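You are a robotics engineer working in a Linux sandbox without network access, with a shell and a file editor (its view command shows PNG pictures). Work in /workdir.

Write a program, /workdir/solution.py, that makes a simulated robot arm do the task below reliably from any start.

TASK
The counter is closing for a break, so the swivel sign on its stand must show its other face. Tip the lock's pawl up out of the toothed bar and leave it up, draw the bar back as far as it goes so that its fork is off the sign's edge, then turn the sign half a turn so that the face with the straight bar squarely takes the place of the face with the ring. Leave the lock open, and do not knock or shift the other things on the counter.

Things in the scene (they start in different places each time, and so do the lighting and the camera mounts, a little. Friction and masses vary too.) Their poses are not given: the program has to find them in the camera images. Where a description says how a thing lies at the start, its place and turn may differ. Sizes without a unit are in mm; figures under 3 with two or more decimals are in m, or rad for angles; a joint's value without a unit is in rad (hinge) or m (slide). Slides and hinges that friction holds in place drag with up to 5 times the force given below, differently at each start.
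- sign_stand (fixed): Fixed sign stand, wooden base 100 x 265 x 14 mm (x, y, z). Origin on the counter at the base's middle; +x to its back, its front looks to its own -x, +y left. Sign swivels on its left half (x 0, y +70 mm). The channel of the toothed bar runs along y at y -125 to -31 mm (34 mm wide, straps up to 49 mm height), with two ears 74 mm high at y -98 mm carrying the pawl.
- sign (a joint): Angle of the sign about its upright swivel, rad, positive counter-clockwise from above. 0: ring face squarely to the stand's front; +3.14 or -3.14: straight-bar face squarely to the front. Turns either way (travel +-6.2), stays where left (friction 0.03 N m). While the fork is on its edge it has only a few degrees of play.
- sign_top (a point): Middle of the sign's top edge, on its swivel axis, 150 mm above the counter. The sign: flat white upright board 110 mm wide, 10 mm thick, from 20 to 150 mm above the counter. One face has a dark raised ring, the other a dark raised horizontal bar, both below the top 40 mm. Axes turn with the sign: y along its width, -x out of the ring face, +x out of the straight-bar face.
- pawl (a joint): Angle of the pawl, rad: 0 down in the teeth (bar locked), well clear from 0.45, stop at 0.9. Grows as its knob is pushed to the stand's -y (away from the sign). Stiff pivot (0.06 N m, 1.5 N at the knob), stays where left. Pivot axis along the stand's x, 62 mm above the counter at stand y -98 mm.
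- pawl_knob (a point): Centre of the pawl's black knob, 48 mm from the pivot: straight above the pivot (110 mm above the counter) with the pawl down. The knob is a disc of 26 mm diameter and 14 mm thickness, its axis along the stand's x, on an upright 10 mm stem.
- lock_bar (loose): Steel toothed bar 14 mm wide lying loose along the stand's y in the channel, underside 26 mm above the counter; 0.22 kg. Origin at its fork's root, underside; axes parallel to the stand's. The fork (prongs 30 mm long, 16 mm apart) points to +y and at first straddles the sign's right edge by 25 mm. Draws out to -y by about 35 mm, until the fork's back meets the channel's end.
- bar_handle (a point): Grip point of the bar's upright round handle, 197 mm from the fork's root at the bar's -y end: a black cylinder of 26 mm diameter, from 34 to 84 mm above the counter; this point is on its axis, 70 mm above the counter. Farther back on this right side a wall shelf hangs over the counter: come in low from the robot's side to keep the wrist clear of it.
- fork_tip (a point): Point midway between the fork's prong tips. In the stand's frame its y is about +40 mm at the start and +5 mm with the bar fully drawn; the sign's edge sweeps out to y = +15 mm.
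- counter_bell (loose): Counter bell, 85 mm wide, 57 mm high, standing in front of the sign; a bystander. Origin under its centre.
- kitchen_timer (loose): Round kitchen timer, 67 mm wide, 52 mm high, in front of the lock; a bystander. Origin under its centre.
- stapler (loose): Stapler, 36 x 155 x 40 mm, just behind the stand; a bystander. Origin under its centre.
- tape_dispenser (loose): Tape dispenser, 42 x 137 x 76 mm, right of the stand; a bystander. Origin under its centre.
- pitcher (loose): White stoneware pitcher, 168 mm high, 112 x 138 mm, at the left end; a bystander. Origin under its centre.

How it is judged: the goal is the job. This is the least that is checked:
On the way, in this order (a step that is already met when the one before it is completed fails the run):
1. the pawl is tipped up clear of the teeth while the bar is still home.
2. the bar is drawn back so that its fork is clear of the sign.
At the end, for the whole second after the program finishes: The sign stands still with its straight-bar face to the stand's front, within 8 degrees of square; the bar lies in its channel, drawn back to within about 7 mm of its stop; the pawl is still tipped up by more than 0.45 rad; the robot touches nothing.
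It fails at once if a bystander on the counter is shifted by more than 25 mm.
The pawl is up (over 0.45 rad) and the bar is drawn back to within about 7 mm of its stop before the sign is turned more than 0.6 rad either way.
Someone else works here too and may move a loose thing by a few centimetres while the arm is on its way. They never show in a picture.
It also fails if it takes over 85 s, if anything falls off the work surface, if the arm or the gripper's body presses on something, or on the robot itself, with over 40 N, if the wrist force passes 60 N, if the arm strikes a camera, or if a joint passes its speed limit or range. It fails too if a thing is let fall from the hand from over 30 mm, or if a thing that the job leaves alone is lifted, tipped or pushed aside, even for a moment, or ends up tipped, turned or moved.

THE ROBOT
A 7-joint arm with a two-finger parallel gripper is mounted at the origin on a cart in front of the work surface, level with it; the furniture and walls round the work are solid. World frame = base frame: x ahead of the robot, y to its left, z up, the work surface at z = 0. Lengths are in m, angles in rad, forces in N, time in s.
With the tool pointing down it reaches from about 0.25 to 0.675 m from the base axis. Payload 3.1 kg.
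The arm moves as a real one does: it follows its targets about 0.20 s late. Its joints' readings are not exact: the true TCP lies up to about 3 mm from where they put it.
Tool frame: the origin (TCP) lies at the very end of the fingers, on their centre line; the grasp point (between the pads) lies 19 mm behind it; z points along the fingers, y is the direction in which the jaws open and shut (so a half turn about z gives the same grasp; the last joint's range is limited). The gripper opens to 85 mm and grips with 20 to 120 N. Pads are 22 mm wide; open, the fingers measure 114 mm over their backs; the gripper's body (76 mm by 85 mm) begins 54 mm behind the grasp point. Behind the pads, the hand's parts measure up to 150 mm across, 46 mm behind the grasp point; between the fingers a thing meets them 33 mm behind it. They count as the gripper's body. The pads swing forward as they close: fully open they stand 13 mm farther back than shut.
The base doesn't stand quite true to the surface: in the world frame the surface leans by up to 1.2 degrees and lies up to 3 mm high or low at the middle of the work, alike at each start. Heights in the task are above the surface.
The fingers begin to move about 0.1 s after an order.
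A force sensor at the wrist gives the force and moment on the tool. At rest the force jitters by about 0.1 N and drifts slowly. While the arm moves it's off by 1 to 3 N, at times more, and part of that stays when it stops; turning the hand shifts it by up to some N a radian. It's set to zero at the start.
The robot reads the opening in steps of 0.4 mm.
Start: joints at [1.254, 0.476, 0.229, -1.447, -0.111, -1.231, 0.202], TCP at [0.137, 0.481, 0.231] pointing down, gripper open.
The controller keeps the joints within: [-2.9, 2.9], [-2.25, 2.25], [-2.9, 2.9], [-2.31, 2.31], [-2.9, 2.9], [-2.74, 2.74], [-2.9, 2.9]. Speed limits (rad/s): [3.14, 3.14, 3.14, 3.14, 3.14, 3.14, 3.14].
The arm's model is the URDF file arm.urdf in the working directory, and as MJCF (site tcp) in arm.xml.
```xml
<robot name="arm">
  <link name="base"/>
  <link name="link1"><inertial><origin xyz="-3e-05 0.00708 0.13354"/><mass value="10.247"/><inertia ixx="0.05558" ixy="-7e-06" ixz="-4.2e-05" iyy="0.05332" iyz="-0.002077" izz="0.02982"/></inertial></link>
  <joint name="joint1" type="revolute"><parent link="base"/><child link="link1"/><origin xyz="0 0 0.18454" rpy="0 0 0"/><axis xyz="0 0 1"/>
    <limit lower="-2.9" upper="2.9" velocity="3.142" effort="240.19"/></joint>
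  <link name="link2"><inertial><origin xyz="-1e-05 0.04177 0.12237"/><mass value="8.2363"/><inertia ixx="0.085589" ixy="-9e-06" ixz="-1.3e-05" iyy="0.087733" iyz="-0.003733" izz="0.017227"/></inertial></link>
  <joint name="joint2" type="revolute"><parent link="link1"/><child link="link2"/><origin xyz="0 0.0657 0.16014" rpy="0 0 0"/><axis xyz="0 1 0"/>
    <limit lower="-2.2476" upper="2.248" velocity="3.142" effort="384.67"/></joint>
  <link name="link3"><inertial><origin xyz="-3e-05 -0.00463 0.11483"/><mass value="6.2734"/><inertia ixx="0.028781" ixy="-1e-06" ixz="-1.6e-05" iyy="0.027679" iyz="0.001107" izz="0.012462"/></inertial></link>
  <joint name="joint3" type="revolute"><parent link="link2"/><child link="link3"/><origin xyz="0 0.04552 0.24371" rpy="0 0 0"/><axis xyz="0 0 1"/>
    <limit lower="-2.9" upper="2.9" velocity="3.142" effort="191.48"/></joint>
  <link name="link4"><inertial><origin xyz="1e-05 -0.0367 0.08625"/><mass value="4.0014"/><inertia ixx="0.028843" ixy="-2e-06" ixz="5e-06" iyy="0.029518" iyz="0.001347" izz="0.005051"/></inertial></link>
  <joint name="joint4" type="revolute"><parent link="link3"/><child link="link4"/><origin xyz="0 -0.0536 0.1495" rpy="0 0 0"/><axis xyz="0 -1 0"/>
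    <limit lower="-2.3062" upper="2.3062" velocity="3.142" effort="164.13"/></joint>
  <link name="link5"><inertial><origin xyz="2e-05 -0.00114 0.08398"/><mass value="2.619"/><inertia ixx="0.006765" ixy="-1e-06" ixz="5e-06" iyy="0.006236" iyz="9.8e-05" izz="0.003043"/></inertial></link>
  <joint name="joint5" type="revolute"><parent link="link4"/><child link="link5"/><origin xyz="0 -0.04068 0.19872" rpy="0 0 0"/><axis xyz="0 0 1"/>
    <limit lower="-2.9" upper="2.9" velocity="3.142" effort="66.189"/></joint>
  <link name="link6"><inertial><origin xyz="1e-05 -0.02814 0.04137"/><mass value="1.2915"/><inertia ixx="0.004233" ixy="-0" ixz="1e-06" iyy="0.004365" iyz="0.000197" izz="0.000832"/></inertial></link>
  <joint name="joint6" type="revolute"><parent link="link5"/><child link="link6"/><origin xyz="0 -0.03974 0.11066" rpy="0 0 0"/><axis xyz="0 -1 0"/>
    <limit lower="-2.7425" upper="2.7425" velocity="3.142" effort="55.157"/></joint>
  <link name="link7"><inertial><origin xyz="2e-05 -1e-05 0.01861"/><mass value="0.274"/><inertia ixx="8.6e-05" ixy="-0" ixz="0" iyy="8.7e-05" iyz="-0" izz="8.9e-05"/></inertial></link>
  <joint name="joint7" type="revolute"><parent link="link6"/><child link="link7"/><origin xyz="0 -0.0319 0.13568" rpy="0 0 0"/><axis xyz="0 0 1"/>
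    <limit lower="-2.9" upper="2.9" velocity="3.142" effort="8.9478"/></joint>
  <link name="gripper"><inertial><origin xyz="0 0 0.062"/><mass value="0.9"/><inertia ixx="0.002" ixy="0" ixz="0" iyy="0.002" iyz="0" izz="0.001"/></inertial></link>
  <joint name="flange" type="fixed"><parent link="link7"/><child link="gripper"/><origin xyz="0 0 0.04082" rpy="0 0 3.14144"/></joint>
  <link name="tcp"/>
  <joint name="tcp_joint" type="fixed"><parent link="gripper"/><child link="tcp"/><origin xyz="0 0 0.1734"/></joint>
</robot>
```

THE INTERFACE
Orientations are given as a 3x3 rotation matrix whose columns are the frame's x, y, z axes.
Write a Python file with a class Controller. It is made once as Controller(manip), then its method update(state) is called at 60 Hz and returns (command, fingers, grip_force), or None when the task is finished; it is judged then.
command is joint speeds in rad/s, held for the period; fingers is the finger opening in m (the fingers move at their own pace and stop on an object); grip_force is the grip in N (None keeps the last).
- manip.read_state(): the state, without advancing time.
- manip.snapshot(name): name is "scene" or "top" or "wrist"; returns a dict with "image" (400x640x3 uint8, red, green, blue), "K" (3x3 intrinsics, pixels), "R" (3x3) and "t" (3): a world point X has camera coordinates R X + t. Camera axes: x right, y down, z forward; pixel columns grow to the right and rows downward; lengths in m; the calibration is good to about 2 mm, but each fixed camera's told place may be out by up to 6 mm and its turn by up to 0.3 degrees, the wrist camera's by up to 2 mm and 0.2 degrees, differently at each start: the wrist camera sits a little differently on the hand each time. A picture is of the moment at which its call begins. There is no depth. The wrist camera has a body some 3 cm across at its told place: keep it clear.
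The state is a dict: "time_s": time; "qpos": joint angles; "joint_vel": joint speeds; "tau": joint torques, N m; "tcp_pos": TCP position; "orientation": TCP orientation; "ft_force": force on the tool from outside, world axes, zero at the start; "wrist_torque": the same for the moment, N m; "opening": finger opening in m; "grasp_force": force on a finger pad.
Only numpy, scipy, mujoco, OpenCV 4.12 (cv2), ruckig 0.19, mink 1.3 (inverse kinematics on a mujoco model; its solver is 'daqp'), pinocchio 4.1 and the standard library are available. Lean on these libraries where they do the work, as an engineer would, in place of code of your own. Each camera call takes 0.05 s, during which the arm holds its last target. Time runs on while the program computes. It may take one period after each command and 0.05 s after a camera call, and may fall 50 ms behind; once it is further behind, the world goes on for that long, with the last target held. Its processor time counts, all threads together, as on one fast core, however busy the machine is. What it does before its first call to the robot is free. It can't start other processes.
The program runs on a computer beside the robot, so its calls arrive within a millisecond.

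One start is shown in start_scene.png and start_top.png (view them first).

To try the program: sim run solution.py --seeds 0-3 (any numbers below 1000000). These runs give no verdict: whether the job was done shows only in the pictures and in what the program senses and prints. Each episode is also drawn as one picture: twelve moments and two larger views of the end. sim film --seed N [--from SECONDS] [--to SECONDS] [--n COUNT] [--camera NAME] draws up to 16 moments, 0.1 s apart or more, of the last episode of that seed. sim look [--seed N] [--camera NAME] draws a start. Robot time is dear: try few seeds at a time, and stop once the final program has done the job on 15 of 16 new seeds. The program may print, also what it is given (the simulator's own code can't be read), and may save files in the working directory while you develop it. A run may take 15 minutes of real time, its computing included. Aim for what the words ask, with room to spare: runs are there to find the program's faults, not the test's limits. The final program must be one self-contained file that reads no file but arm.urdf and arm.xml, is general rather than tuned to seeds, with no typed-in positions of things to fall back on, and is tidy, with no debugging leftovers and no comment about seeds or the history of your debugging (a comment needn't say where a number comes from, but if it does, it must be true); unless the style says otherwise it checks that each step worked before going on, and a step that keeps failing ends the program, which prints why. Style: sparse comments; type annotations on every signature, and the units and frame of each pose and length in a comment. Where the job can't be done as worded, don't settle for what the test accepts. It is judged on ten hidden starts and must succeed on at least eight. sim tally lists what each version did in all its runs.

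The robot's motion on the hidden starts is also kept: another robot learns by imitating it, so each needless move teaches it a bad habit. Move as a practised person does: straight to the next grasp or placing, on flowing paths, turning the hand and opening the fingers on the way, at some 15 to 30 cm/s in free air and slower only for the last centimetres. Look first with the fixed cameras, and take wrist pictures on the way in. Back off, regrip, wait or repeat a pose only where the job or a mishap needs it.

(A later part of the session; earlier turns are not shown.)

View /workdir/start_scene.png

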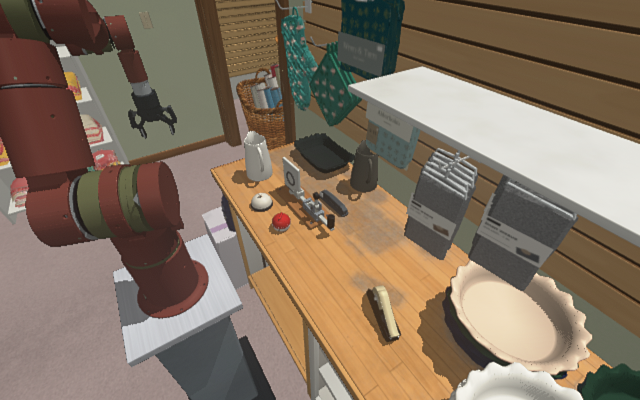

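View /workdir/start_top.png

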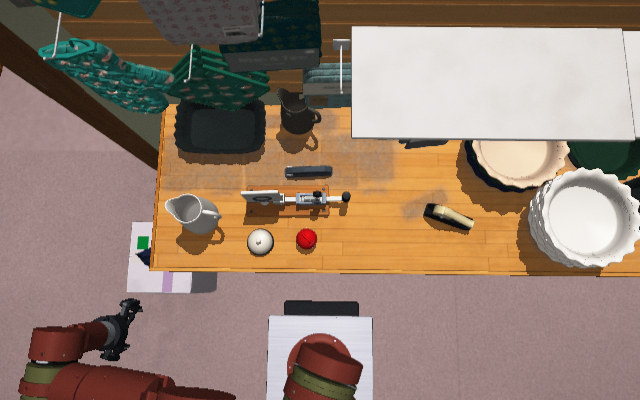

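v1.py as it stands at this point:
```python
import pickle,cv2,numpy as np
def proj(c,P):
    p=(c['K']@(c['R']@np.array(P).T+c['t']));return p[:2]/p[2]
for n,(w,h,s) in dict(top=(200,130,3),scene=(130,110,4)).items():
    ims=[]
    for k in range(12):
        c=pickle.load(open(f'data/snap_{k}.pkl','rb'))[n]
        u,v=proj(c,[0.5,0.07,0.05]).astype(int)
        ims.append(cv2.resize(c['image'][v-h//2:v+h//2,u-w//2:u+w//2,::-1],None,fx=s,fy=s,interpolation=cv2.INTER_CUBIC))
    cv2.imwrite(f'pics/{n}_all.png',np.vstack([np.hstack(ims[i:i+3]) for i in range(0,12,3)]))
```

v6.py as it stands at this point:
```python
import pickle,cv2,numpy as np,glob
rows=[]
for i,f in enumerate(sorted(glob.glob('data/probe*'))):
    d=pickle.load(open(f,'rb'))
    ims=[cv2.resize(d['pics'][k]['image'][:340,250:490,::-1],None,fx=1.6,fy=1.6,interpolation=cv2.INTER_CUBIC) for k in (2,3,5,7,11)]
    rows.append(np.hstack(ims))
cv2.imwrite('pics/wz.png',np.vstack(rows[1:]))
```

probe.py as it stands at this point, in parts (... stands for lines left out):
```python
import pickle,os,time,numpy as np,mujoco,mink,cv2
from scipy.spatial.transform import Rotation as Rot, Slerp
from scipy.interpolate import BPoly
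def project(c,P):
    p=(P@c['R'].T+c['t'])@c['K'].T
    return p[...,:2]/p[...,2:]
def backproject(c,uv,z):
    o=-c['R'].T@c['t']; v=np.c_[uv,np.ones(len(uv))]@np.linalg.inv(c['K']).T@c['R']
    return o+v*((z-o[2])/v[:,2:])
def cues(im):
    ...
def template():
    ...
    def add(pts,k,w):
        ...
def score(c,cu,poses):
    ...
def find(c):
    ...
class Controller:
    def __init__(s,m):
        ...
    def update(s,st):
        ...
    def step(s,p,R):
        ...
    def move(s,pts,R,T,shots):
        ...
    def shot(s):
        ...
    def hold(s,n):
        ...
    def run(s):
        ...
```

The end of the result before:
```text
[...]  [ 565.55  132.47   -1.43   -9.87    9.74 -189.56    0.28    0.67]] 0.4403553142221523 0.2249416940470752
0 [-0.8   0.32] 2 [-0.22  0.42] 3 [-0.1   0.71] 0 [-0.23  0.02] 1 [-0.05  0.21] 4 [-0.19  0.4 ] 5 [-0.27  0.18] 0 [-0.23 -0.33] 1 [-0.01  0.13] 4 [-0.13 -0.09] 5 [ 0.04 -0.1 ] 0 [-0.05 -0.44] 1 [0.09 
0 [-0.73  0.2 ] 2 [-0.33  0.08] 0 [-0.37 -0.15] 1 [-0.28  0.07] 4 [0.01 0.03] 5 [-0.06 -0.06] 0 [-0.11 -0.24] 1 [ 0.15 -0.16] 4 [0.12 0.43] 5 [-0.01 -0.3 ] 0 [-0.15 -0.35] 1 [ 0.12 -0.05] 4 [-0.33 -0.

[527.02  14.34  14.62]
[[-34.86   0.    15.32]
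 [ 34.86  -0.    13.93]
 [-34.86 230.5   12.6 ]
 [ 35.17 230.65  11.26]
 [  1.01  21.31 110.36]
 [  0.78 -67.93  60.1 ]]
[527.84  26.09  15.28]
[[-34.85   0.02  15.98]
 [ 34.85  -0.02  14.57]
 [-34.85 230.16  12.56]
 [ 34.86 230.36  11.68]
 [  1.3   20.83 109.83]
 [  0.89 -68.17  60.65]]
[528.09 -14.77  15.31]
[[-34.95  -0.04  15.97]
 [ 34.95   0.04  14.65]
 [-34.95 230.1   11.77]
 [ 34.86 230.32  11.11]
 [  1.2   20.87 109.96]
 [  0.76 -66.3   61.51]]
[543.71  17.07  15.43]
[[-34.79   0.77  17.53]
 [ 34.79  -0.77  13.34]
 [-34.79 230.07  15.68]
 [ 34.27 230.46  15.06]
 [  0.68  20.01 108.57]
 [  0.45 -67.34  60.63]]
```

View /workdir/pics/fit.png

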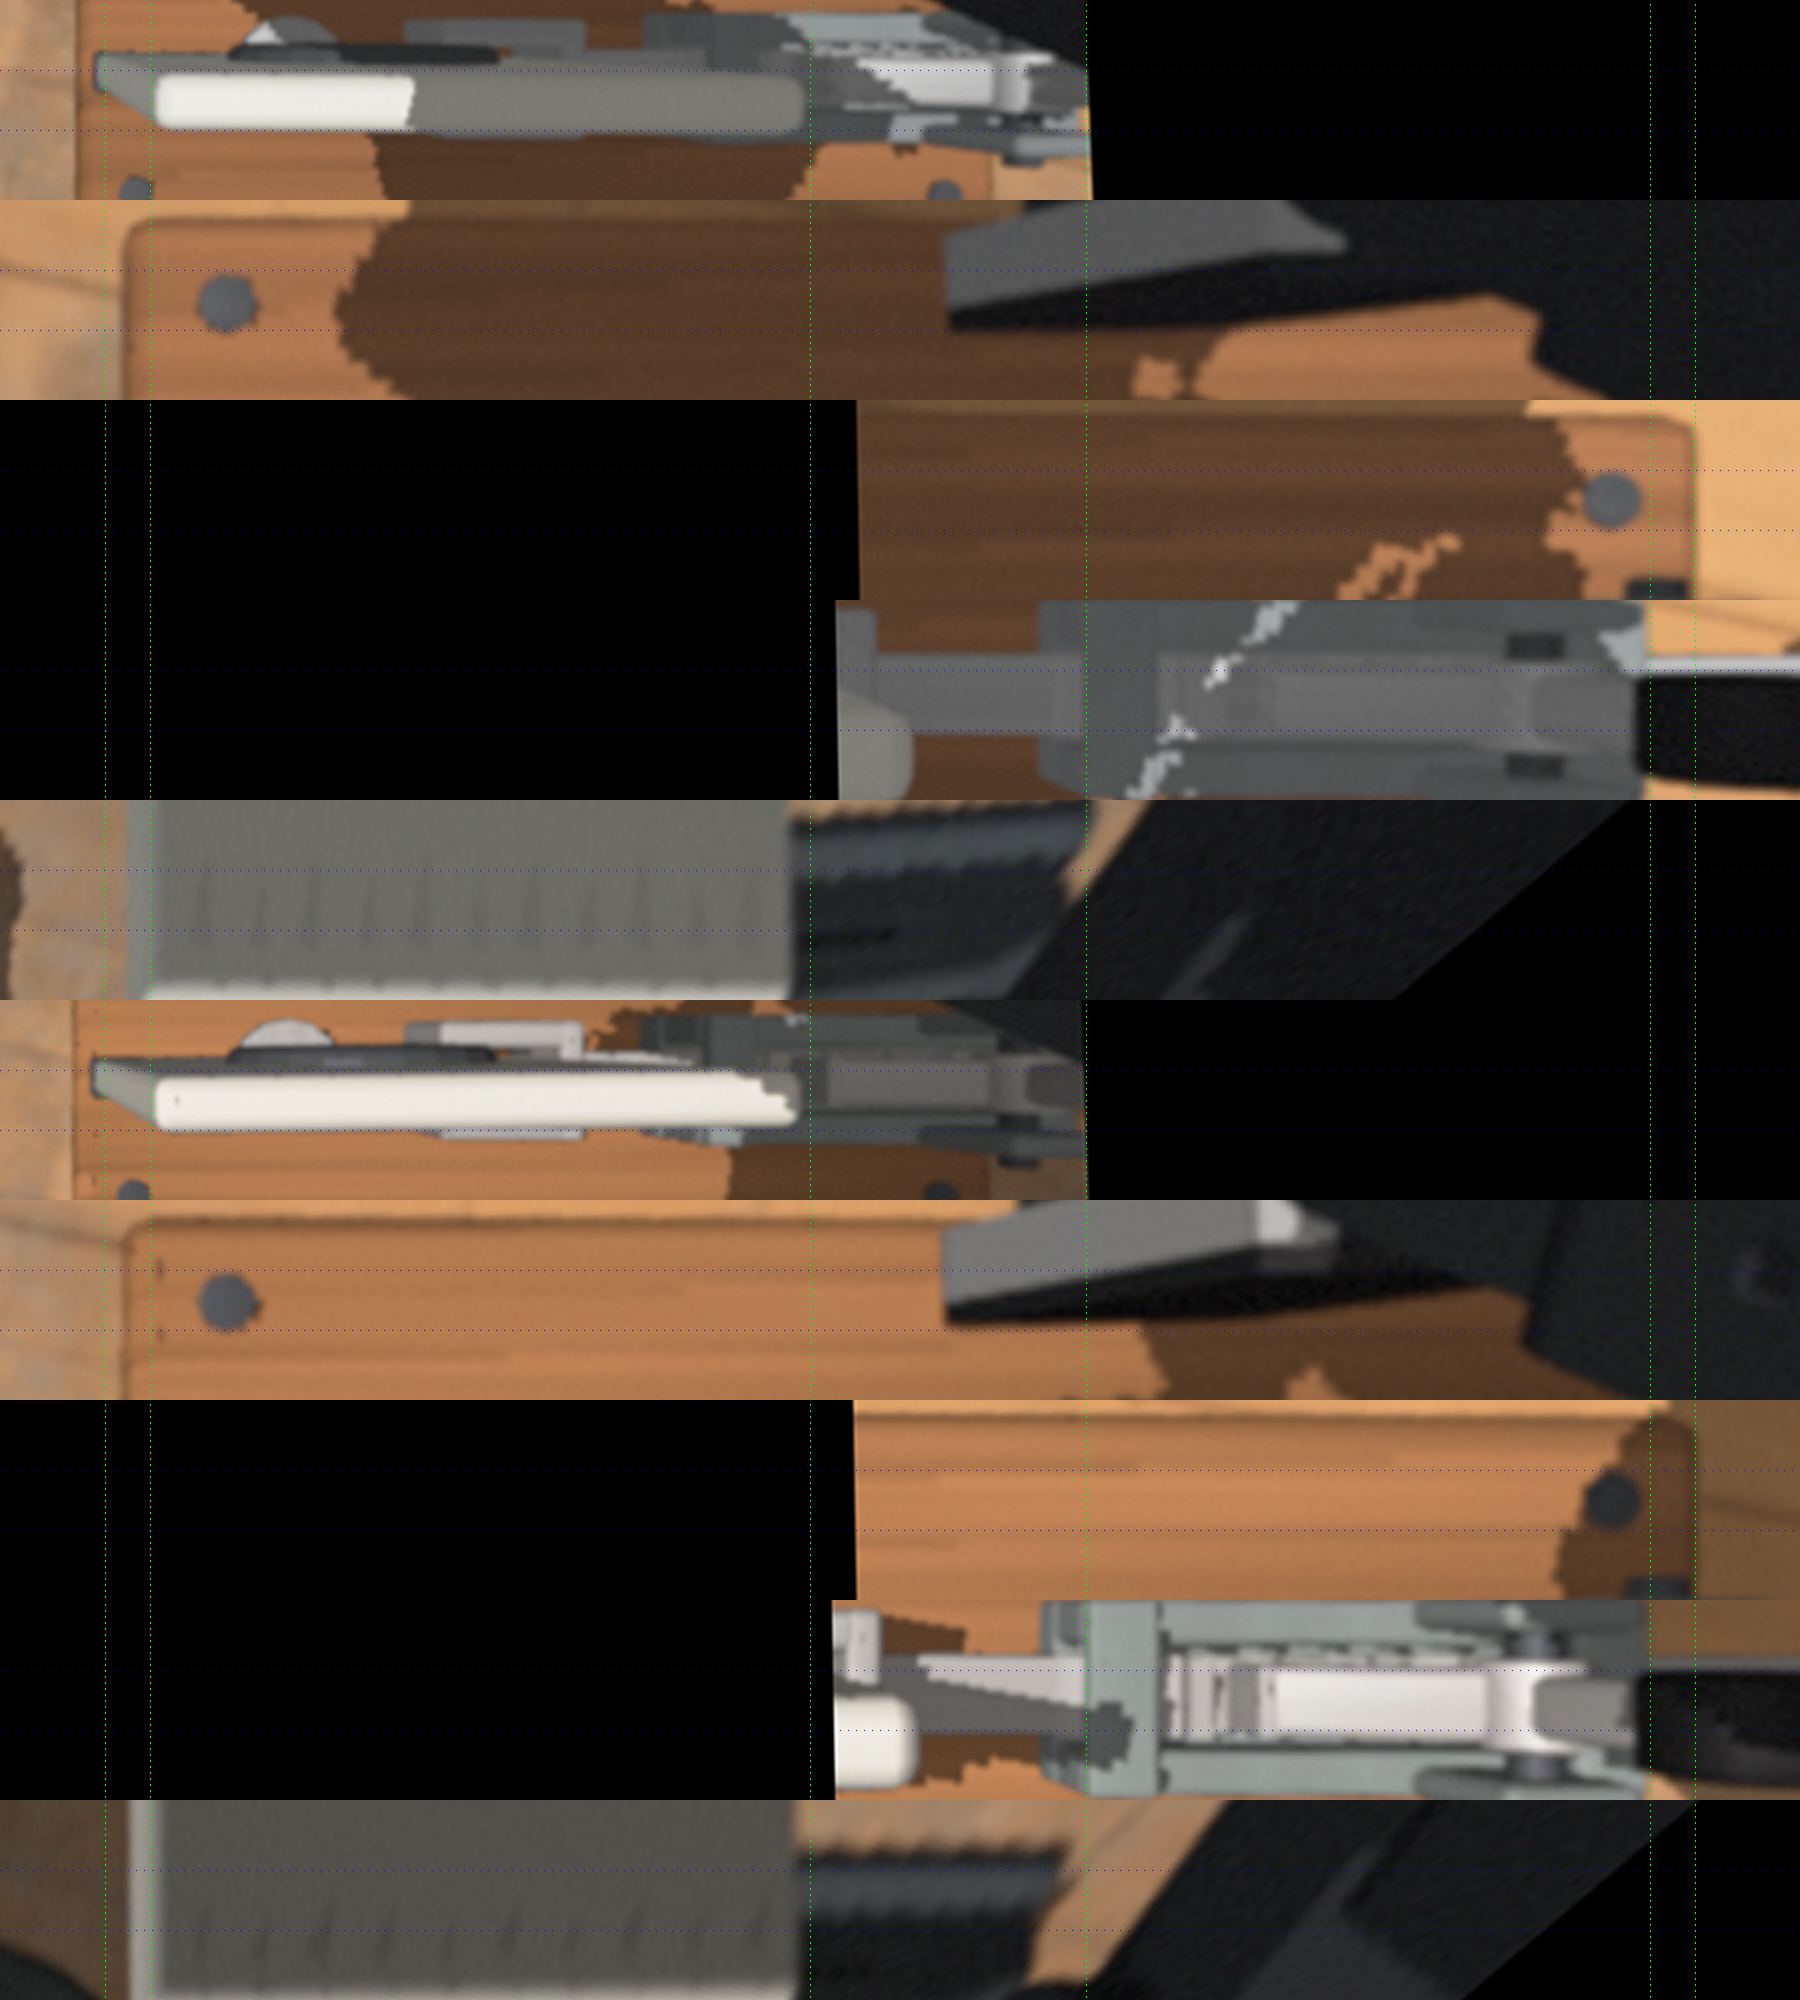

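```bash
cd /workdir; cat > solution.py <<'E'
"""Open the lock of a swivel sign and turn the sign to its other face.

Units are m, rad, N and s, and px in pictures. The world frame is the robot's base frame.
The stand frame has its origin on the counter under the stand's middle, x to the stand's
back, y to its left and z up. All three grasps have the jaws along the stand's x.
"""
from __future__ import annotations

from collections.abc import Callable, Generator, Iterator
from dataclasses import dataclass
from typing import Any

import cv2
import mink
import mujoco
import numpy as np
import ruckig
from scipy.interpolate import BPoly
from scipy.optimize import least_squares
from scipy.spatial.transform import Rotation, Slerp

Array = np.ndarray
Picture = dict[str, Array]
Steps = Generator[None, None, None]  # yields once per control period

DT = 1 / 60  # s
START_JOINTS = np.array([1.254, 0.476, 0.229, -1.447, -0.111, -1.231, 0.202])  # rad
JOINT_SPEED = 2.6  # rad/s
JOINT_COST = np.array([1.0, 1.0, 1.0, 1.0, 0.6, 0.6, 0.15]) * 1e-2

# The stand's parts: m, stand frame.
PAWL_PIVOT = np.array([0.0, -0.098, 0.062])
PAWL_ARM = 0.048
HANDLE_HOME = np.array([0.0, -0.187, 0.059])  # middle of the cylinder
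BAR_TRAVEL = 0.035
SIGN_TOP = np.array([0.0, 0.070, 0.150])
SCREWS = np.array([(x, y, 0.0145) for y in (-0.118, 0.112) for x in (-0.035, 0.035)])
KNOB_WIDTH, HANDLE_WIDTH, SIGN_WIDTH = 0.014, 0.026, 0.010  # between the jaws

PAWL_GOAL, PAWL_CLEAR = 0.80, 0.60  # rad
BAR_TOLERANCE = 0.004  # m short of the stop
SIGN_GOAL = -np.pi  # rad; clockwise keeps the last joint within its range
LEAN = np.radians(20)  # at the lock the wrist leans toward the sign, away from the shelf
OPEN = 0.050  # m
GRIP = 20.0  # N
STOP_FORCE, BUMP_FORCE = 9.0, 35.0  # N
YIELD_RATE, YIELD_DEADBAND = 3e-4, 1.5  # m/s per N, N
ATTEMPTS = 3


class StepFailed(Exception):
    """A step did not have the effect it should."""


@dataclass(frozen=True)
class Pose:
    pos: Array  # m, in the frame named where the pose is used
    rot: Rotation

    def __mul__(self, other: Pose) -> Pose:
        return Pose(self.apply(other.pos), self.rot * other.rot)

    def apply(self, points: Array) -> Array:
        return self.pos + points @ self.rot.as_matrix().T

    def inverse(self) -> Pose:
        return Pose(-self.rot.inv().apply(self.pos), self.rot.inv())


Path = Callable[[float], Pose]  # 0..1 -> TCP pose in the stand frame


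# ---------------------------------------------------------------- vision

def project(picture: Picture, points: Array) -> Array:
    """World points (m) to pixels."""
    rays = (points @ picture["R"].T + picture["t"]) @ picture["K"].T
    return rays[..., :2] / rays[..., 2:]


def back_project(picture: Picture, pixels: Array, height: float) -> Array:
    """Pixels to world points (m) at the given world height (m)."""
    eye = -picture["R"].T @ picture["t"]
    rays = np.c_[pixels, np.ones(len(pixels))] @ np.linalg.inv(picture["K"]).T @ picture["R"]
    return eye + rays * (height - eye[2]) / rays[:, 2:]


def sample(image: Array, pixels: Array) -> Array:
    return cv2.remap(image, pixels.astype(np.float32), None, cv2.INTER_LINEAR,
                     borderMode=cv2.BORDER_REPLICATE)


def grid(reach: float, step: float, dims: int) -> Array:
    axis = np.arange(-reach, reach + step / 2, step)
    return np.stack(np.meshgrid(*[axis] * dims), -1).reshape(-1, dims)


def cylinder(radius: float, length: float) -> Array:
    """Points (m) on both rims of an upright cylinder, about its middle."""
    angles = np.linspace(0, 2 * np.pi, 24, endpoint=False)
    return np.array([(radius * np.cos(a), radius * np.sin(a), z)
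                     for z in (-length / 2, length / 2) for a in angles])


SCREW_SHAPE = cylinder(0.0045, 0.001)
KNOB_SHAPE = cylinder(0.013, KNOB_WIDTH)[:, ::-1]
HANDLE_SHAPE = np.r_[cylinder(0.013, 0.043), cylinder(0.0105, 0.049)]  # bevelled ends


def knob_centre(pawl: float) -> Array:
    """The knob's centre (m, stand frame) at a pawl angle (rad)."""
    return PAWL_PIVOT + PAWL_ARM * np.array([0.0, -np.sin(pawl), np.cos(pawl)])


def stand_template() -> tuple[Array, Array]:
    """Points (m, stand frame) and their weights for looking black, grey or wooden from above."""
    ring = np.linspace(0, 2 * np.pi, 8, endpoint=False)
    along_sign = np.linspace(20, 120, 9)
    groups = [  # mm
        ((1, 0, 0), [(8 * np.cos(a), -187 + 8 * np.sin(a), 80) for a in ring]),
        ((1, 0, 0), [(3 * np.cos(a), -98 + 9 * np.sin(a), 112) for a in ring]),
        ((0, 1, 0), [(0, y, z) for y in along_sign for z in (135, 148)]),
        ((0, -0.5, 0), [(14, y, 150) for y in along_sign] + [(0, 132, 150)]),
        ((0, 1, 0), [(0, y, 34) for y in (-165, -155, -145, -135, -20, -10, 0)]
         + [(x, y, 45) for x in (-13, 13) for y in (-70, -55, -40)]),
        ((0, 0, 1), [(-35, y, 14) for y in np.linspace(-110, 100, 12)]
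         + [(x, y, 34) for x in (-16, 16) for y in (-160, -145, -15)]
         + [(20 * np.cos(a), -187 - 22 * np.sin(a), 75) for a in ring[:5]]),
    ]
    points = np.concatenate([group for _, group in groups]) / 1000
    weights = np.concatenate([np.tile(np.divide(weight, len(group)), (len(group), 1))
                              for weight, group in groups])
    return points, weights


def find_stand(picture: Picture) -> Array | None:
    """The stand's rough x, y (m) and yaw (rad) in the world frame, from the top camera."""
    image = picture["image"].astype(np.float32)
    value = image.max(axis=2)
    surround = cv2.blur(cv2.morphologyEx(value, cv2.MORPH_CLOSE, np.ones((21, 21))), (9, 9))
    black = np.clip((0.63 - value / (surround + 5)) / 0.2, 0, 1)
    wood = np.clip(((image[..., 0] - image[..., 2]) / (value + 10) - 0.2) / 0.2, 0, 1)
    looks = cv2.GaussianBlur(np.dstack([black, (1 - wood) * (1 - black), wood * (1 - black)]),
                             (0, 0), 0.8)
    points, weights = stand_template()

    def score(places: Array) -> Array:
        turned = (Rotation.from_euler("z", places[:, 2:]).as_matrix() @ points.T).swapaxes(1, 2)
        world = turned + (places * [1, 1, 0])[:, None]
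        return (sample(looks, project(picture, world)) * weights).sum(axis=(1, 2))

    # Every small black spot within reach is tried as the bar's handle.
    spots = cv2.GaussianBlur(black, (0, 0), 2.5) - cv2.GaussianBlur(black, (0, 0), 6)
    rows, columns = np.nonzero((spots == cv2.dilate(spots, np.ones((7, 7)))) & (spots > 0.2))
    handles = back_project(picture, np.c_[columns, rows], HANDLE_HOME[2])
    places = np.array([(x + HANDLE_HOME[1] * np.sin(yaw), y - HANDLE_HOME[1] * np.cos(yaw), yaw)
                       for x, y, _ in handles if x > 0 and 0.25 < np.hypot(x, y) < 0.75
                       for yaw in np.radians(np.arange(-60, 60, 1.5))])
    if not len(places):
        return None
    best = places[score(places).argmax()]
    for step in (0.002, 0.0007):
        places = best + grid(3, 1, 3) * [step, step, 5 * step]
        best = places[score(places).argmax()]
    return best if score(best[None])[0] > 3.8 else None


class WristView:
    """A wrist picture in which convex parts are found by the contrast along their outlines."""

    def __init__(self, picture: Picture) -> None:
        self.picture = picture
        red, _, blue = cv2.split(cv2.GaussianBlur(picture["image"].astype(np.float32), (0, 0), 0.7))
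        self.woodiness = (red - blue) / (red + 10)  # little changed by shadows
        self.brightness = np.log(red + 15)

    def contrast(self, cue: Array, shape: Array, shifts: Array, gap: float) -> Array:
        """How much the cue rises outward across the outline of shape (m, world), per shift (px)."""
        hull = cv2.convexHull(project(self.picture, shape).astype(np.float32))[:, 0]
        hull = np.r_[hull, hull[:1]]
        arc = np.r_[0, np.cumsum(np.linalg.norm(np.diff(hull, axis=0), axis=1))]
        even = np.linspace(0, arc[-1], int(np.clip(arc[-1] / 3, 12, 32)), endpoint=False)
        outline = np.c_[np.interp(even, arc, hull[:, 0]), np.interp(even, arc, hull[:, 1])]
        tangent = np.roll(outline, -1, axis=0) - np.roll(outline, 1, axis=0)
        outward = gap * tangent[:, ::-1] * [1, -1] / np.linalg.norm(tangent, axis=1)[:, None]
        shifted = outline + shifts[:, None]
        rise = sample(cue, shifted + outward) - sample(cue, shifted - outward)
        return np.sqrt(np.clip(rise, 0, None)).mean(axis=1) ** 2

    def locate(self, cue: Array, shape: Array, reach: float, least: float) -> Array | None:
        """The pixel of the shape's middle, searched for within reach (px) of where it should be."""
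        middle = project(self.picture, shape.mean(axis=0))
        if np.any(middle < 8) or np.any(middle > np.array(cue.shape[::-1]) - 8):
            return None
        shifts = grid(reach, 1, 2)
        scores = self.contrast(cue, shape, shifts, 2.0)
        best = shifts[scores.argmax()]
        if scores.max() < least or np.abs(best).max() >= reach:
            return None
        shifts = best + grid(1.5, 0.25, 2)
        return middle + shifts[self.contrast(cue, shape, shifts, 1.2).argmax()]

    def best_of(self, shapes: list[Array], least: float) -> int | None:
        """Which of these placings (m, world) of a black part the picture shows."""
        scores = [self.contrast(self.brightness, s, grid(1, 1, 2), 2.0).max() for s in shapes]
        return int(np.argmax(scores)) if max(scores) >= least else None


class Stand:
    """What is known of the stand: its pose, fitted to all wrist sightings, and its joints."""

    # x, y, z (m, world), roll, pitch, yaw (rad), the handle's x and y play (m, stand frame)
    SPREAD = np.array([0.01, 0.01, 0.004, 0.015, 0.015, 0.02, 0.002, 0.003])
    KNOB, HANDLE = len(SCREWS), len(SCREWS) + 1

    def __init__(self, place: Array) -> None:
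        self.prior = np.array([place[0], place[1], 0, 0, 0, place[2], 0, 0])
        self.fit = self.prior.copy()
        self.sightings: list[tuple[Array, int, Array]] = []  # camera matrix, landmark, pixel
        self.pawl = 0.0  # rad
        self.drawn = 0.0  # m
        self.sign = 0.0  # rad

    @staticmethod
    def frame(fit: Array) -> Pose:
        """The stand frame in the world frame."""
        return Pose(fit[:3].copy(), Rotation.from_euler("xyz", fit[3:6]))

    @staticmethod
    def landmarks(fit: Array) -> Array:
        """Screws, knob and handle (m, stand frame) with the lock shut."""
        return np.r_[SCREWS, [knob_centre(0.0), HANDLE_HOME + [fit[6], fit[7], 0]]]

    def handle(self, drawn: float) -> Array:
        """The handle's middle (m, stand frame) with the bar drawn this far (m) from home."""
        return HANDLE_HOME + [self.fit[6], -drawn, 0]

    def is_located(self) -> bool:
        seen = {landmark for _, landmark, _ in self.sightings}
        return len(seen) >= 3 and bool(seen & {self.KNOB, self.HANDLE})

    def sight_screws(self, view: WristView) -> None:
        reach = 10 if len(self.sightings) >= 2 else 28
        for landmark in range(len(SCREWS)):
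            self._sight(view, view.woodiness, landmark, SCREW_SHAPE, reach, 0.3)
        self._refit()

    def sight_shut_lock(self, view: WristView) -> None:
        self._sight(view, view.brightness, self.KNOB, KNOB_SHAPE, 10, 0.35)
        self._sight(view, view.brightness, self.HANDLE, HANDLE_SHAPE, 10, 0.35)
        self._refit()
        self.drawn = -self.fit[7]

    def read_pawl(self, view: WristView) -> None:
        frame, angles = self.frame(self.fit), np.arange(0, 0.93, 0.03)
        best = view.best_of([frame.apply(KNOB_SHAPE + knob_centre(a)) for a in angles], 0.2)
        if best is None:
            raise StepFailed("the pawl's knob cannot be seen")
        self.pawl = angles[best]

    def read_bar(self, view: WristView) -> None:
        frame, draws = self.frame(self.fit), np.arange(-0.003, BAR_TRAVEL + 0.005, 0.001)
        best = view.best_of([frame.apply(HANDLE_SHAPE + self.handle(d)) for d in draws], 0.2)
        if best is None:
            raise StepFailed("the bar's handle cannot be seen")
        self.drawn = draws[best]

    def _sight(self, view: WristView, cue: Array, landmark: int, shape: Array,
               reach: float, least: float) -> None:
        world = self.frame(self.fit).apply(shape + self.landmarks(self.fit)[landmark])
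        pixel = view.locate(cue, world, reach, least)
        if pixel is not None:
            camera = view.picture["K"] @ np.c_[view.picture["R"], view.picture["t"]]
            self.sightings.append((camera, landmark, pixel))

    def _refit(self) -> None:
        if not self.sightings:
            return
        cameras, landmarks, pixels = map(np.array, zip(*self.sightings))

        def misfit(fit: Array) -> Array:
            world = self.frame(fit).apply(self.landmarks(fit)[landmarks])
            rays = np.einsum("nij,nj->ni", cameras[..., :3], world) + cameras[..., 3]
            return np.r_[(rays[:, :2] / rays[:, 2:] - pixels).ravel() / 0.7,
                         (fit - self.prior) / self.SPREAD]

        self.fit = least_squares(misfit, self.fit, loss="soft_l1", x_scale=self.SPREAD,
                                 ftol=1e-4, max_nfev=20).x


# ---------------------------------------------------------------- poses and paths

def hand_pose(point: Array, depth: float, lean: float, turn: float = 0.0) -> Pose:
    """TCP pose (stand frame) with the fingertips depth (m) past a point (m, stand frame).

    The wrist leans (rad) toward the stand's +y, and the hand is turned (rad) about its z.
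    """
    rot = Rotation.from_euler("xzxz", [np.pi, np.pi / 2, -lean, turn])
    return Pose(point + rot.apply([0, 0, depth]), rot)


def knob_grasp(pawl: float) -> Pose:
    return hand_pose(knob_centre(pawl), 0.010, LEAN)


def handle_grasp(middle: Array) -> Pose:
    return hand_pose(middle + [0, 0, 0.013], 0.014, LEAN)


def sign_grasp(angle: float) -> Pose:
    return hand_pose(SIGN_TOP, 0.027, 0.0, angle)


def behind(pose: Pose, distance: float) -> Array:
    """The point (m, in the pose's frame) this far (m) back along the fingers."""
    return pose.apply(np.array([0, 0, -distance]))


def curve(start: Pose, controls: list[Array], end: Pose,
          turning: tuple[float, float] = (0.0, 1.0)) -> Path:
    """A Bezier curve (m, stand frame); the hand turns during the given share of it."""
    position = BPoly(np.array([start.pos, *controls, end.pos])[:, None], [0, 1])
    rotation = Slerp([0, 1], Rotation.concatenate([start.rot, end.rot]))

    def path(u: float) -> Pose:
        share = np.interp(u, turning, (0, 1))
        return Pose(position(u), rotation(share * share * (3 - 2 * share)))

    return path


def timing(length: float, speed: float, slow_length: float, slow_speed: float) -> Iterator[float]:
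    """Distance covered (m) at each period, from rest to rest, with a slow last stretch."""
    slow_length = min(slow_length, length / 2)
    legs = [(length - slow_length, slow_speed, speed)] if slow_length else []
    legs.append((length, 0.0, slow_speed if slow_length else speed))
    motion, trajectory = ruckig.InputParameter(1), ruckig.Trajectory(1)
    motion.max_acceleration, motion.max_jerk = [0.7], [6.0]
    clock = DT
    for distance, end_speed, top_speed in legs:
        motion.target_position, motion.target_velocity = [distance], [end_speed]
        motion.max_velocity = [top_speed]
        ruckig.Ruckig(1).calculate(motion, trajectory)
        while clock < trajectory.duration:
            yield trajectory.at_time(clock)[0][0]
            clock += DT
        clock -= trajectory.duration
        motion.current_position, motion.current_velocity = [distance], [end_speed]
    yield length


def traverse(path: Path, speed: float, slow_length: float = 0.0,
             slow_speed: float = 0.0) -> Iterator[Pose]:
    """The path's pose at each period. Speeds are in m/s; a turn of 1 rad counts as 0.1 m."""
    shares = np.linspace(0, 1, 41)
    poses = [path(u) for u in shares]
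    strides = [max(np.linalg.norm(b.pos - a.pos), 0.1 * (b.rot * a.rot.inv()).magnitude(), 1e-6)
               for a, b in zip(poses, poses[1:])]
    arc = np.r_[0, np.cumsum(strides)]
    share_at = PchipInterpolator(arc, shares)
    for distance in timing(arc[-1], speed, slow_length, slow_speed):
        yield path(float(share_at(distance)))


# ---------------------------------------------------------------- the job

class Controller:
    def __init__(self, manip: Any) -> None:
        self.manip = manip
        model = mujoco.MjModel.from_xml_path("arm.xml")
        self.joints = mink.Configuration(model, START_JOINTS)  # the drives' targets
        self.reach_task = mink.FrameTask("tcp", "site", position_cost=1.0, orientation_cost=0.5)
        self.calm_task = mink.DampingTask(model, JOINT_COST)
        self.limits = [mink.ConfigurationLimit(model), mink.VelocityLimit(
            model, {model.joint(i).name: JOINT_SPEED for i in range(model.njnt)})]
        self.state: dict[str, Any] = {}
        self.stand = Stand(np.zeros(3))
        self.followed_fit = self.stand.fit  # trails the stand's fit, so that paths bend smoothly
        self.target: Pose | None = None  # TCP, stand frame
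        self.give = np.zeros(3)  # m, stand frame: how far the hand has yielded to forces
        self.rest_force = np.zeros(3)  # N, world frame
        self.fingers = OPEN  # m
        self.steps = self._job()

    def update(self, state: dict[str, Any]) -> tuple[Array, float, float] | None:
        self.state = state
        try:
            next(self.steps)
        except StopIteration:
            return None
        self.followed_fit = self.followed_fit + (self.stand.fit - self.followed_fit) * DT / 0.2
        goal = self._frame() * Pose(self.target.pos + self.give, self.target.rot)
        self.reach_task.set_target(mink.SE3.from_rotation_and_translation(
            mink.SO3(goal.rot.as_quat(scalar_first=True)), goal.pos))
        speeds = mink.solve_ik(self.joints, [self.reach_task, self.calm_task], DT, "daqp",
                               limits=self.limits)
        self.joints.integrate_inplace(speeds, DT)
        return speeds, self.fingers, GRIP

    def _job(self) -> Steps:
        for _ in range(ATTEMPTS):
            place = find_stand(self.manip.snapshot("top"))
            if place is not None:
                break
        else:
            print("Giving up: the top camera does not show the sign's stand.")
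            return
        self.stand = Stand(place)
        self.followed_fit = self.stand.fit
        start = self.joints.get_transform_frame_to_world("tcp", "site")
        self.target = self._frame().inverse() * Pose(
            start.translation(), Rotation.from_matrix(start.rotation().as_matrix()))

        for attempt in range(ATTEMPTS):
            try:
                if attempt and self.stand.sign == 0:
                    yield from self._look_again()
                if self.stand.pawl < PAWL_CLEAR:
                    yield from self._tip_pawl()
                if self.stand.drawn < BAR_TRAVEL - BAR_TOLERANCE:
                    yield from self._draw_bar()
                yield from self._turn_sign()
                print("Done: the lock is open and the sign is turned.")
                return
            except StepFailed as failure:
                print(f"Attempt {attempt + 1} failed: {failure}.")
                yield from self._back_off()
        print(f"Giving up after {ATTEMPTS} attempts.")

    def _tip_pawl(self) -> Steps:
        start = self.stand.pawl
        grasp = knob_grasp(start)
        above = behind(grasp, 0.14)
        first_visit = not self.stand.is_located()
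        controls = [above, above] if first_visit else [behind(grasp, 0.04)]
        yield from self._travel(curve(self.target, controls, grasp, (0.0, 0.55)),
                                self._look_on_way_in(grasp) if first_visit else None)
        yield from self._pinch("the pawl's knob", KNOB_WIDTH)
        for pose in traverse(lambda u: knob_grasp(start + u * (PAWL_GOAL - start)), 0.06):
            radial = (pose.pos - grasp.pos + knob_centre(start) - PAWL_PIVOT) / PAWL_ARM
            yield from self._carry(pose, np.array([[1.0, 0, 0], radial]), KNOB_WIDTH)
        yield from self._settle(0.002)
        self.stand.pawl = PAWL_GOAL
        yield from self._release(KNOB_WIDTH)

    def _draw_bar(self) -> Steps:
        grasp = handle_grasp(self.stand.handle(self.stand.drawn))
        yield from self._travel(curve(self.target, [behind(grasp, 0.035)], grasp))
        yield from self._pinch("the bar's handle", HANDLE_WIDTH)
        past_stop = handle_grasp(self.stand.handle(BAR_TRAVEL + 0.007))
        at_stop = False
        for pose in traverse(curve(grasp, [], past_stop), 0.07, 0.010, 0.012):
            at_stop = self._force()[1] > STOP_FORCE
            if at_stop:
                break
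            yield from self._carry(pose, np.array([[1.0, 0, 0], [0, 0, 1.0]]), HANDLE_WIDTH)
        self._halt()
        self.stand.drawn += grasp.pos[1] - self.target.pos[1]
        if self.stand.drawn < BAR_TRAVEL - BAR_TOLERANCE:
            raise StepFailed(f"the bar stuck after {1000 * self.stand.drawn:.0f} mm")
        yield from self._release(HANDLE_WIDTH)

    def _turn_sign(self) -> Steps:
        start = self.stand.sign
        grasp = sign_grasp(start)
        if start == 0:
            over_lock = np.array([0.0, -0.150, max(0.130, self.target.pos[2])])  # m, stand frame
            yield from self._travel(
                curve(self.target, [over_lock, behind(grasp, 0.11)], grasp, (0.25, 0.8)),
                self._check_lock_in_passing())
        else:
            yield from self._travel(curve(self.target, [behind(grasp, 0.03)], grasp))
        yield from self._pinch("the sign", SIGN_WIDTH)
        try:
            for pose in traverse(lambda u: sign_grasp(start + u * (SIGN_GOAL - start)), 0.17):
                yield from self._carry(pose, np.eye(3)[:2], SIGN_WIDTH)
            yield from self._settle(0.001)
        finally:
            turn = (self._hand().rot * sign_grasp(SIGN_GOAL / 2).rot.inv()).as_rotvec()[2]
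            self.stand.sign = SIGN_GOAL / 2 + turn
        if abs(self.stand.sign - SIGN_GOAL) > np.radians(3):
            raise StepFailed(f"the sign stopped at {np.degrees(self.stand.sign):.0f} degrees")
        yield from self._release(SIGN_WIDTH)
        yield from self._rise(0.055)

    # Looks. They run beside a move and yield between the parts of their work.

    def _look_on_way_in(self, grasp: Pose) -> Steps:
        for distance in (0.23, 0.14, 0.09):  # m from the grasp
            while np.linalg.norm(self._hand().pos - grasp.pos) > distance:
                yield
            view = WristView(self.manip.snapshot("wrist"))
            self.stand.sight_screws(view)
            yield
            if distance < 0.2:  # from farther off a finger hides the lock
                self.stand.sight_shut_lock(view)
        if not self.stand.is_located():
            raise StepFailed("the wrist camera does not show the lock where it should be")

    def _check_lock_in_passing(self) -> Steps:
        while self._hand().pos[1] < -0.145:
            yield
        view = WristView(self.manip.snapshot("wrist"))
        self.stand.read_pawl(view)
        yield
        self.stand.read_bar(view)
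        if self.stand.pawl < PAWL_CLEAR:
            raise StepFailed(f"the pawl is only at {self.stand.pawl:.2f} rad")
        if self.stand.drawn < BAR_TRAVEL - BAR_TOLERANCE:
            raise StepFailed(f"the bar is only {1000 * self.stand.drawn:.0f} mm out")
        while self._hand().pos[1] < SIGN_TOP[1] - 0.045:
            yield
        self.stand.sight_screws(WristView(self.manip.snapshot("wrist")))

    def _look_again(self) -> Steps:
        viewpoint = hand_pose(np.array([0.0, -0.135, 0.150]), 0.0, LEAN)
        yield from self._travel(curve(self.target, [], viewpoint))
        yield from self._settle(0.001)
        view = WristView(self.manip.snapshot("wrist"))
        self.stand.sight_screws(view)
        if not self.stand.is_located():
            self.stand.sight_shut_lock(view)
        if not self.stand.is_located():
            raise StepFailed("the wrist camera does not show the lock")
        self.stand.read_pawl(view)
        self.stand.read_bar(view)

    # Moves.

    def _travel(self, path: Path, look: Steps | None = None) -> Steps:
        for pose in traverse(path, 0.27, 0.012, 0.07):
            self.target = pose
            if look is not None:
                next(look, None)
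            if np.linalg.norm(self._force()) > BUMP_FORCE / 2:
                raise StepFailed("the hand bumped into something")
            yield

    def _carry(self, pose: Pose, soft_axes: Array, width: float) -> Steps:
        """One period toward pose with a part held, yielding along soft_axes (stand frame)."""
        self.target = pose
        self._yield_along(soft_axes)
        if np.linalg.norm(self._force()) > BUMP_FORCE:
            raise StepFailed("the held part resists too much")
        if abs(self.state["opening"] - width) > 0.004:
            raise StepFailed("the held part slipped")
        yield

    def _pinch(self, name: str, width: float) -> Steps:
        yield from self._settle(0.008)
        self.fingers, held = 0.0, 0
        for _ in range(round(2.0 / DT)):
            if self.state["opening"] > width + 0.010:
                self.rest_force = self.state["ft_force"]
            self._yield_along(np.eye(3)[:1])
            gripping = abs(self.state["opening"] - width) < 0.003 and self.state["grasp_force"] > 5
            held = held + 1 if gripping else 0
            if held >= 4:
                return
            yield
        raise StepFailed(f"the fingers closed to {1000 * self.state['opening']:.0f} mm on {name}")

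    def _release(self, width: float) -> Steps:
        self.fingers = OPEN
        for _ in range(round(1.0 / DT)):
            if self.state["opening"] > width + 0.003:
                return
            yield
        raise StepFailed("the fingers did not open")

    def _settle(self, tolerance: float) -> Steps:
        """Let the arm catch up with its target to within tolerance (m; 1 rad counts as 0.1 m)."""
        for _ in range(round(0.6 / DT)):
            hand = self._hand()
            if max(np.linalg.norm(hand.pos - self.target.pos),
                   0.1 * (hand.rot * self.target.rot.inv()).magnitude()) < tolerance:
                return
            yield

    def _rise(self, height: float) -> Steps:
        end = Pose(behind(self.target, height), self.target.rot)
        for pose in traverse(curve(self.target, [], end), 0.2):
            self.target = pose
            yield
        yield from self._settle(0.003)

    def _back_off(self) -> Steps:
        self._halt()
        self.fingers = OPEN
        for _ in range(round(0.4 / DT)):
            yield
        clear_height = 0.165 if self.target.pos[1] > -0.05 else 0.115  # m, stand frame
        yield from self._rise(max(clear_height - self.target.pos[2], 0.01))
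        self.rest_force = self.state["ft_force"]

    def _halt(self) -> None:
        self.target = self._hand()

    def _yield_along(self, axes: Array) -> None:
        force = axes @ self._force()
        excess = force - np.clip(force, -YIELD_DEADBAND, YIELD_DEADBAND)
        self.give = self.give + YIELD_RATE * DT * excess @ axes

    def _frame(self) -> Pose:
        """The stand frame in the world frame."""
        return Stand.frame(self.followed_fit)

    def _hand(self) -> Pose:
        """The measured TCP pose (stand frame), less what the hand has yielded."""
        hand = self._frame().inverse() * Pose(
            self.state["tcp_pos"], Rotation.from_matrix(self.state["orientation"]))
        return Pose(hand.pos - self.give, hand.rot)

    def _force(self) -> Array:
        """The outside force on the hand (N, stand frame)."""
        return self._frame().rot.inv().apply(self.state["ft_force"] - self.rest_force)
E
sed -i 's/from scipy.interpolate import BPoly/from scipy.interpolate import BPoly, PchipInterpolator/' solution.py
cat > dbg_tail.py <<'E'


import pickle, time as _t
_C = Controller
class _M:
    def __init__(s, m): s.m=m; s.pics=[]
    def snapshot(s, n):
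        p=s.m.snapshot(n); s.pics.append((n,p)); return p
class Controller(_C):
    def __init__(s, m):
        super().__init__(_M(m)); s.log=[]; s.prev=None
    def update(s, st):
        t=_t.process_time(); r=super().update(st); t=_t.process_time()-t
        g=s.steps; names=[]
        while g is not None and hasattr(g,'gi_code'):
            names.append(g.gi_code.co_name); g=g.gi_yieldfrom
        s.log.append(dict(st=st,ph='/'.join(names[1:]),cpu=t,tg=s.target.pos,hand=s._hand().pos,F=s._force(),give=s.give,fit=s.stand.fit,j=(s.stand.pawl,s.stand.drawn,s.stand.sign),cmd=None if r is None else r[0]))
        if r is None:
            for n in('wrist','top','scene'): s.manip.snapshot(n)
            tag=f'{s.stand.prior[0]:.3f}_{s.stand.prior[1]:.3f}'
            pickle.dump(dict(log=s.log,pics=s.manip.pics,sight=s.stand.sightings),open(f'data/run_{tag}.pkl','wb'))
            np.set_printoptions(precision=1,suppress=True)
            print(tag,'fit',s.stand.fit*1000,'pawl %.2f drawn %.1f sign %.1f'%(s.stand.pawl,s.stand.drawn*1000,np.degrees(s.stand.sign)),''.join(str(x[1]) for x in s.stand.sightings))
            print({k:round(float(max(np.linalg.norm(l['F']) for l in s.log if l['ph'].startswith(k))),1) for k in('_tip','_draw','_turn') if any(l['ph'].startswith(k) for l in s.log)},'give',s.give*1000)
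        return r
E
cat > show.py <<'E'
import pickle,sys,numpy as np
np.set_printoptions(precision=1,suppress=True,linewidth=200,sign=' ',floatmode='fixed')
d=pickle.load(open(f'data/run_{sys.argv[1]}.pkl','rb'));n=int(sys.argv[2]);prev=None
for i,l in enumerate(d['log']):
    s=l['st']
    if i%n==0 or l['ph']!=prev or l['cpu']>.012: print('%.2f %-22s'%(s['time_s'],l['ph']),'tg',l['tg']*1e3,'err',(l['hand']-l['tg'])*1e3,'F',l['F'],'gv',l['give']*1e3,'op %.1f gf %.0f q7 %.2f cpu %.0f'%(s['opening']*1e3,s['grasp_force'],s['qpos'][6],l['cpu']*1e3))
    prev=l['ph']
E
cat > off.py <<'E'
from solution import *
import pickle,glob,time
np.set_printoptions(precision=3,suppress=True)
print(sign_grasp(0).rot.as_matrix(),knob_grasp(0).rot.as_matrix(),knob_grasp(0).pos)
for k in range(12): print(find_stand(pickle.load(open(f'data/snap_{k}.pkl','rb'))['top']),end='')
for f in sorted(glob.glob('data/probe*')):
    d=pickle.load(open(f,'rb'));s=Stand(find_stand(d['top']))
    for k in(2,4,6):
        t=time.time();v=WristView(d['pics'][k]);s.sight_screws(v);t1=time.time()
        if k>2:s.sight_shut_lock(v)
        print(s.fit*1000,t1-t,time.time()-t1)
    v=WristView(d['pics'][8]);t=time.time();s.read_pawl(v);s.read_bar(v);print(s.pawl,s.drawn,time.time()-t)
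for a in [(0.042,.07,.01,.012),(0.02,.27,.012,.07),(0.005,.27,.012,.07),(.6,.27,.012,.07)]:
    x=np.array(list(timing(*a)));print(len(x)/60,np.diff(x).min()*60,np.diff(x).max()*60)
E
python off.py
```

```text
Traceback (most recent call last):
  File "/workdir/off.py", line 4, in <module>
    print(sign_grasp(0).rot.as_matrix(),knob_grasp(0).rot.as_matrix(),knob_grasp(0).pos)
          ~~~~~~~~~~^^^
  File "/workdir/solution.py", line 311, in sign_grasp
    return hand_pose(SIGN_TOP, 0.027, 0.0, angle)
  File "/workdir/solution.py", line 298, in hand_pose
    rot = Rotation.from_euler("xzxz", [np.pi, np.pi / 2, -lean, turn])
  File "scipy/spatial/transform/_rotation.pyx", line 1413, in scipy.spatial.transform._rotation.Rotation.from_euler
ValueError: Expected axis specification to be a non-empty string of upto 3 characters, got xzxz
```

```bash
cd /workdir; python - <<'E'
s=open('solution.py').read()
s=s.replace('''Rotation.from_euler("xzxz", [np.pi, np.pi / 2, -lean, turn])''','''Rotation.from_euler("xz", [-lean, turn]) * POINTING_DOWN''')
s=s.replace('''OPEN = 0.050''','''POINTING_DOWN = Rotation.from_matrix([[0, 1, 0], [1, 0, 0], [0, 0, -1]])  # tool, stand frame
OPEN = 0.050''')
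open('solution.py','w').write(s)
E
python off.py
```

```text
[[ 0.  1.  0.]
 [ 1.  0.  0.]
 [ 0.  0. -1.]] [[ 0.     1.     0.   ]
 [ 0.94   0.    -0.342]
 [-0.342  0.    -0.94 ]] [ 0.    -0.101  0.101]
[ 0.533  0.142 -0.033][ 0.573  0.138 -0.207][0.515 0.144 0.091][ 0.56   0.104 -0.229][ 0.495  0.103 -0.137][ 0.51   0.175 -0.206][ 0.487  0.116 -0.101][ 0.55   0.115 -0.151][0.547 0.173 0.023][0.478 0.249 0.03 ][ 0.462  0.227 -0.216][ 0.461  0.009 -0.176][514.961 132.867   0.366  -7.31    3.321 105.75    0.      0.   ] 0.058722496032714844 5.245208740234375e-06
[514.663 132.714   0.542  -9.734   9.795 103.242   0.192   0.518] 0.01364445686340332 0.009387731552124023
[514.569 132.625   0.674  -9.669  10.546 102.714   0.323   0.701] 0.010885238647460938 0.008571386337280273
0.0 0.0 0.019552230834960938
[530.708 144.729   0.837  -3.659   0.352 -19.435   0.      0.   ] 0.027040719985961914 6.198883056640625e-06
[530.493 144.103  -0.724 -14.232   9.754 -23.339   0.54   -0.101] 0.011727571487426758 0.008904695510864258
[530.405 143.914  -0.964 -14.799  13.773 -23.887   0.485   0.072] 0.010696649551391602 0.007363080978393555
0.03 0.0 0.0182192325592041
[ 553.321  101.341    0.968   -3.816    0.326 -209.456    0.       0.   ] 0.02490544319152832 5.7220458984375e-06
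[ 552.986  101.003    0.188   -9.493   11.419 -212.52     0.047    1.031] 0.011169910430908203 0.009598016738891602
[ 552.955  100.632   -0.612  -14.201   13.445 -213.966    0.228    1.162] 0.011265993118286133 0.0075457096099853516
0.03 -0.001 0.023268938064575195
[ 566.503  132.55     0.515   -2.477    0.122 -185.852    0.       0.   ] 0.02798604965209961 5.4836273193359375e-06
[ 566.328  131.61    -2.36   -17.989    8.151 -191.931    0.143    0.723] 0.010663986206054688 0.012112617492675781
[ 566.113  131.71    -2.373  -18.007    8.527 -192.754    0.247    1.122] 0.010440349578857422 0.007390499114990234
0.03 0.0 0.01813960075378418
1.5333333333333334 3.080896233340069e-05 0.0700000000000002
0.5166666666666667 1.1103114261334923e-09 0.07124850219382665
0.8333333333333334 -0.032620097294951605 0.06990930024008096
2.8666666666666667 2.470140614052596e-05 0.27000000000000357
```

```bash
cd /workdir; python - <<'E'
s=open('solution.py').read()
s=s.replace('''    slow_length = min(slow_length, length / 2)
    legs = [(length - slow_length, slow_speed, speed)] if slow_length else []
''','''    legs = [(length - slow_length, slow_speed, speed)] if 0 < 2 * slow_length < length else []
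''')
open('solution.py','w').write(s)
E
cat solution.py dbg_tail.py > dbg.py; sim run dbg.py --seeds 0-1
```

```text
seed 0: ran (16.2 s, 0.38 s of it while the program computed)
  peaks (forces smoothed over 0.04 s; joint_speed as a share of its limit): {'wrist_N': 21.72, 'joint_speed': 0.54}
  printed:
    Done: the lock is open and the sign is turned.
    0.560_0.104 fit [ 553.3  100.7   -0.4  -13.2    8.5 -212.9    0.1    1.3] pawl 0.75 drawn 32.0 sign -179.9 001450145123
    {'_tip': 23.3, '_draw': 10.5, '_turn': 10.8} give [ 1.4 -1.1  1.2]
seed 1: ran (20.9 s, 1.62 s of it while the program computed)
  peaks (forces smoothed over 0.04 s; joint_speed as a share of its limit): {'wrist_N': 14.48, 'joint_speed': 0.23}
  printed:
    Attempt 1 failed: the bar is only 28 mm out.
    Attempt 2 failed: the bar stuck after 30 mm.
    Attempt 3 failed: the bar stuck after 27 mm.
    Giving up after 3 attempts.
    0.515_0.144 fit [514.8 132.3   0.2 -12.7  11.2 101.6   0.5   1. ] pawl 0.75 drawn 26.5 sign 0.0 0123014501450101
    {'_tip': 13.6, '_draw': 12.1, '_turn': 2.0} give [ 0.6 -0.4  1. ]
seed 0 drawn, picture: /workdir/pics/film_18_0.png
seed 1 drawn, picture: /workdir/pics/film_18_1.png
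2 run
```

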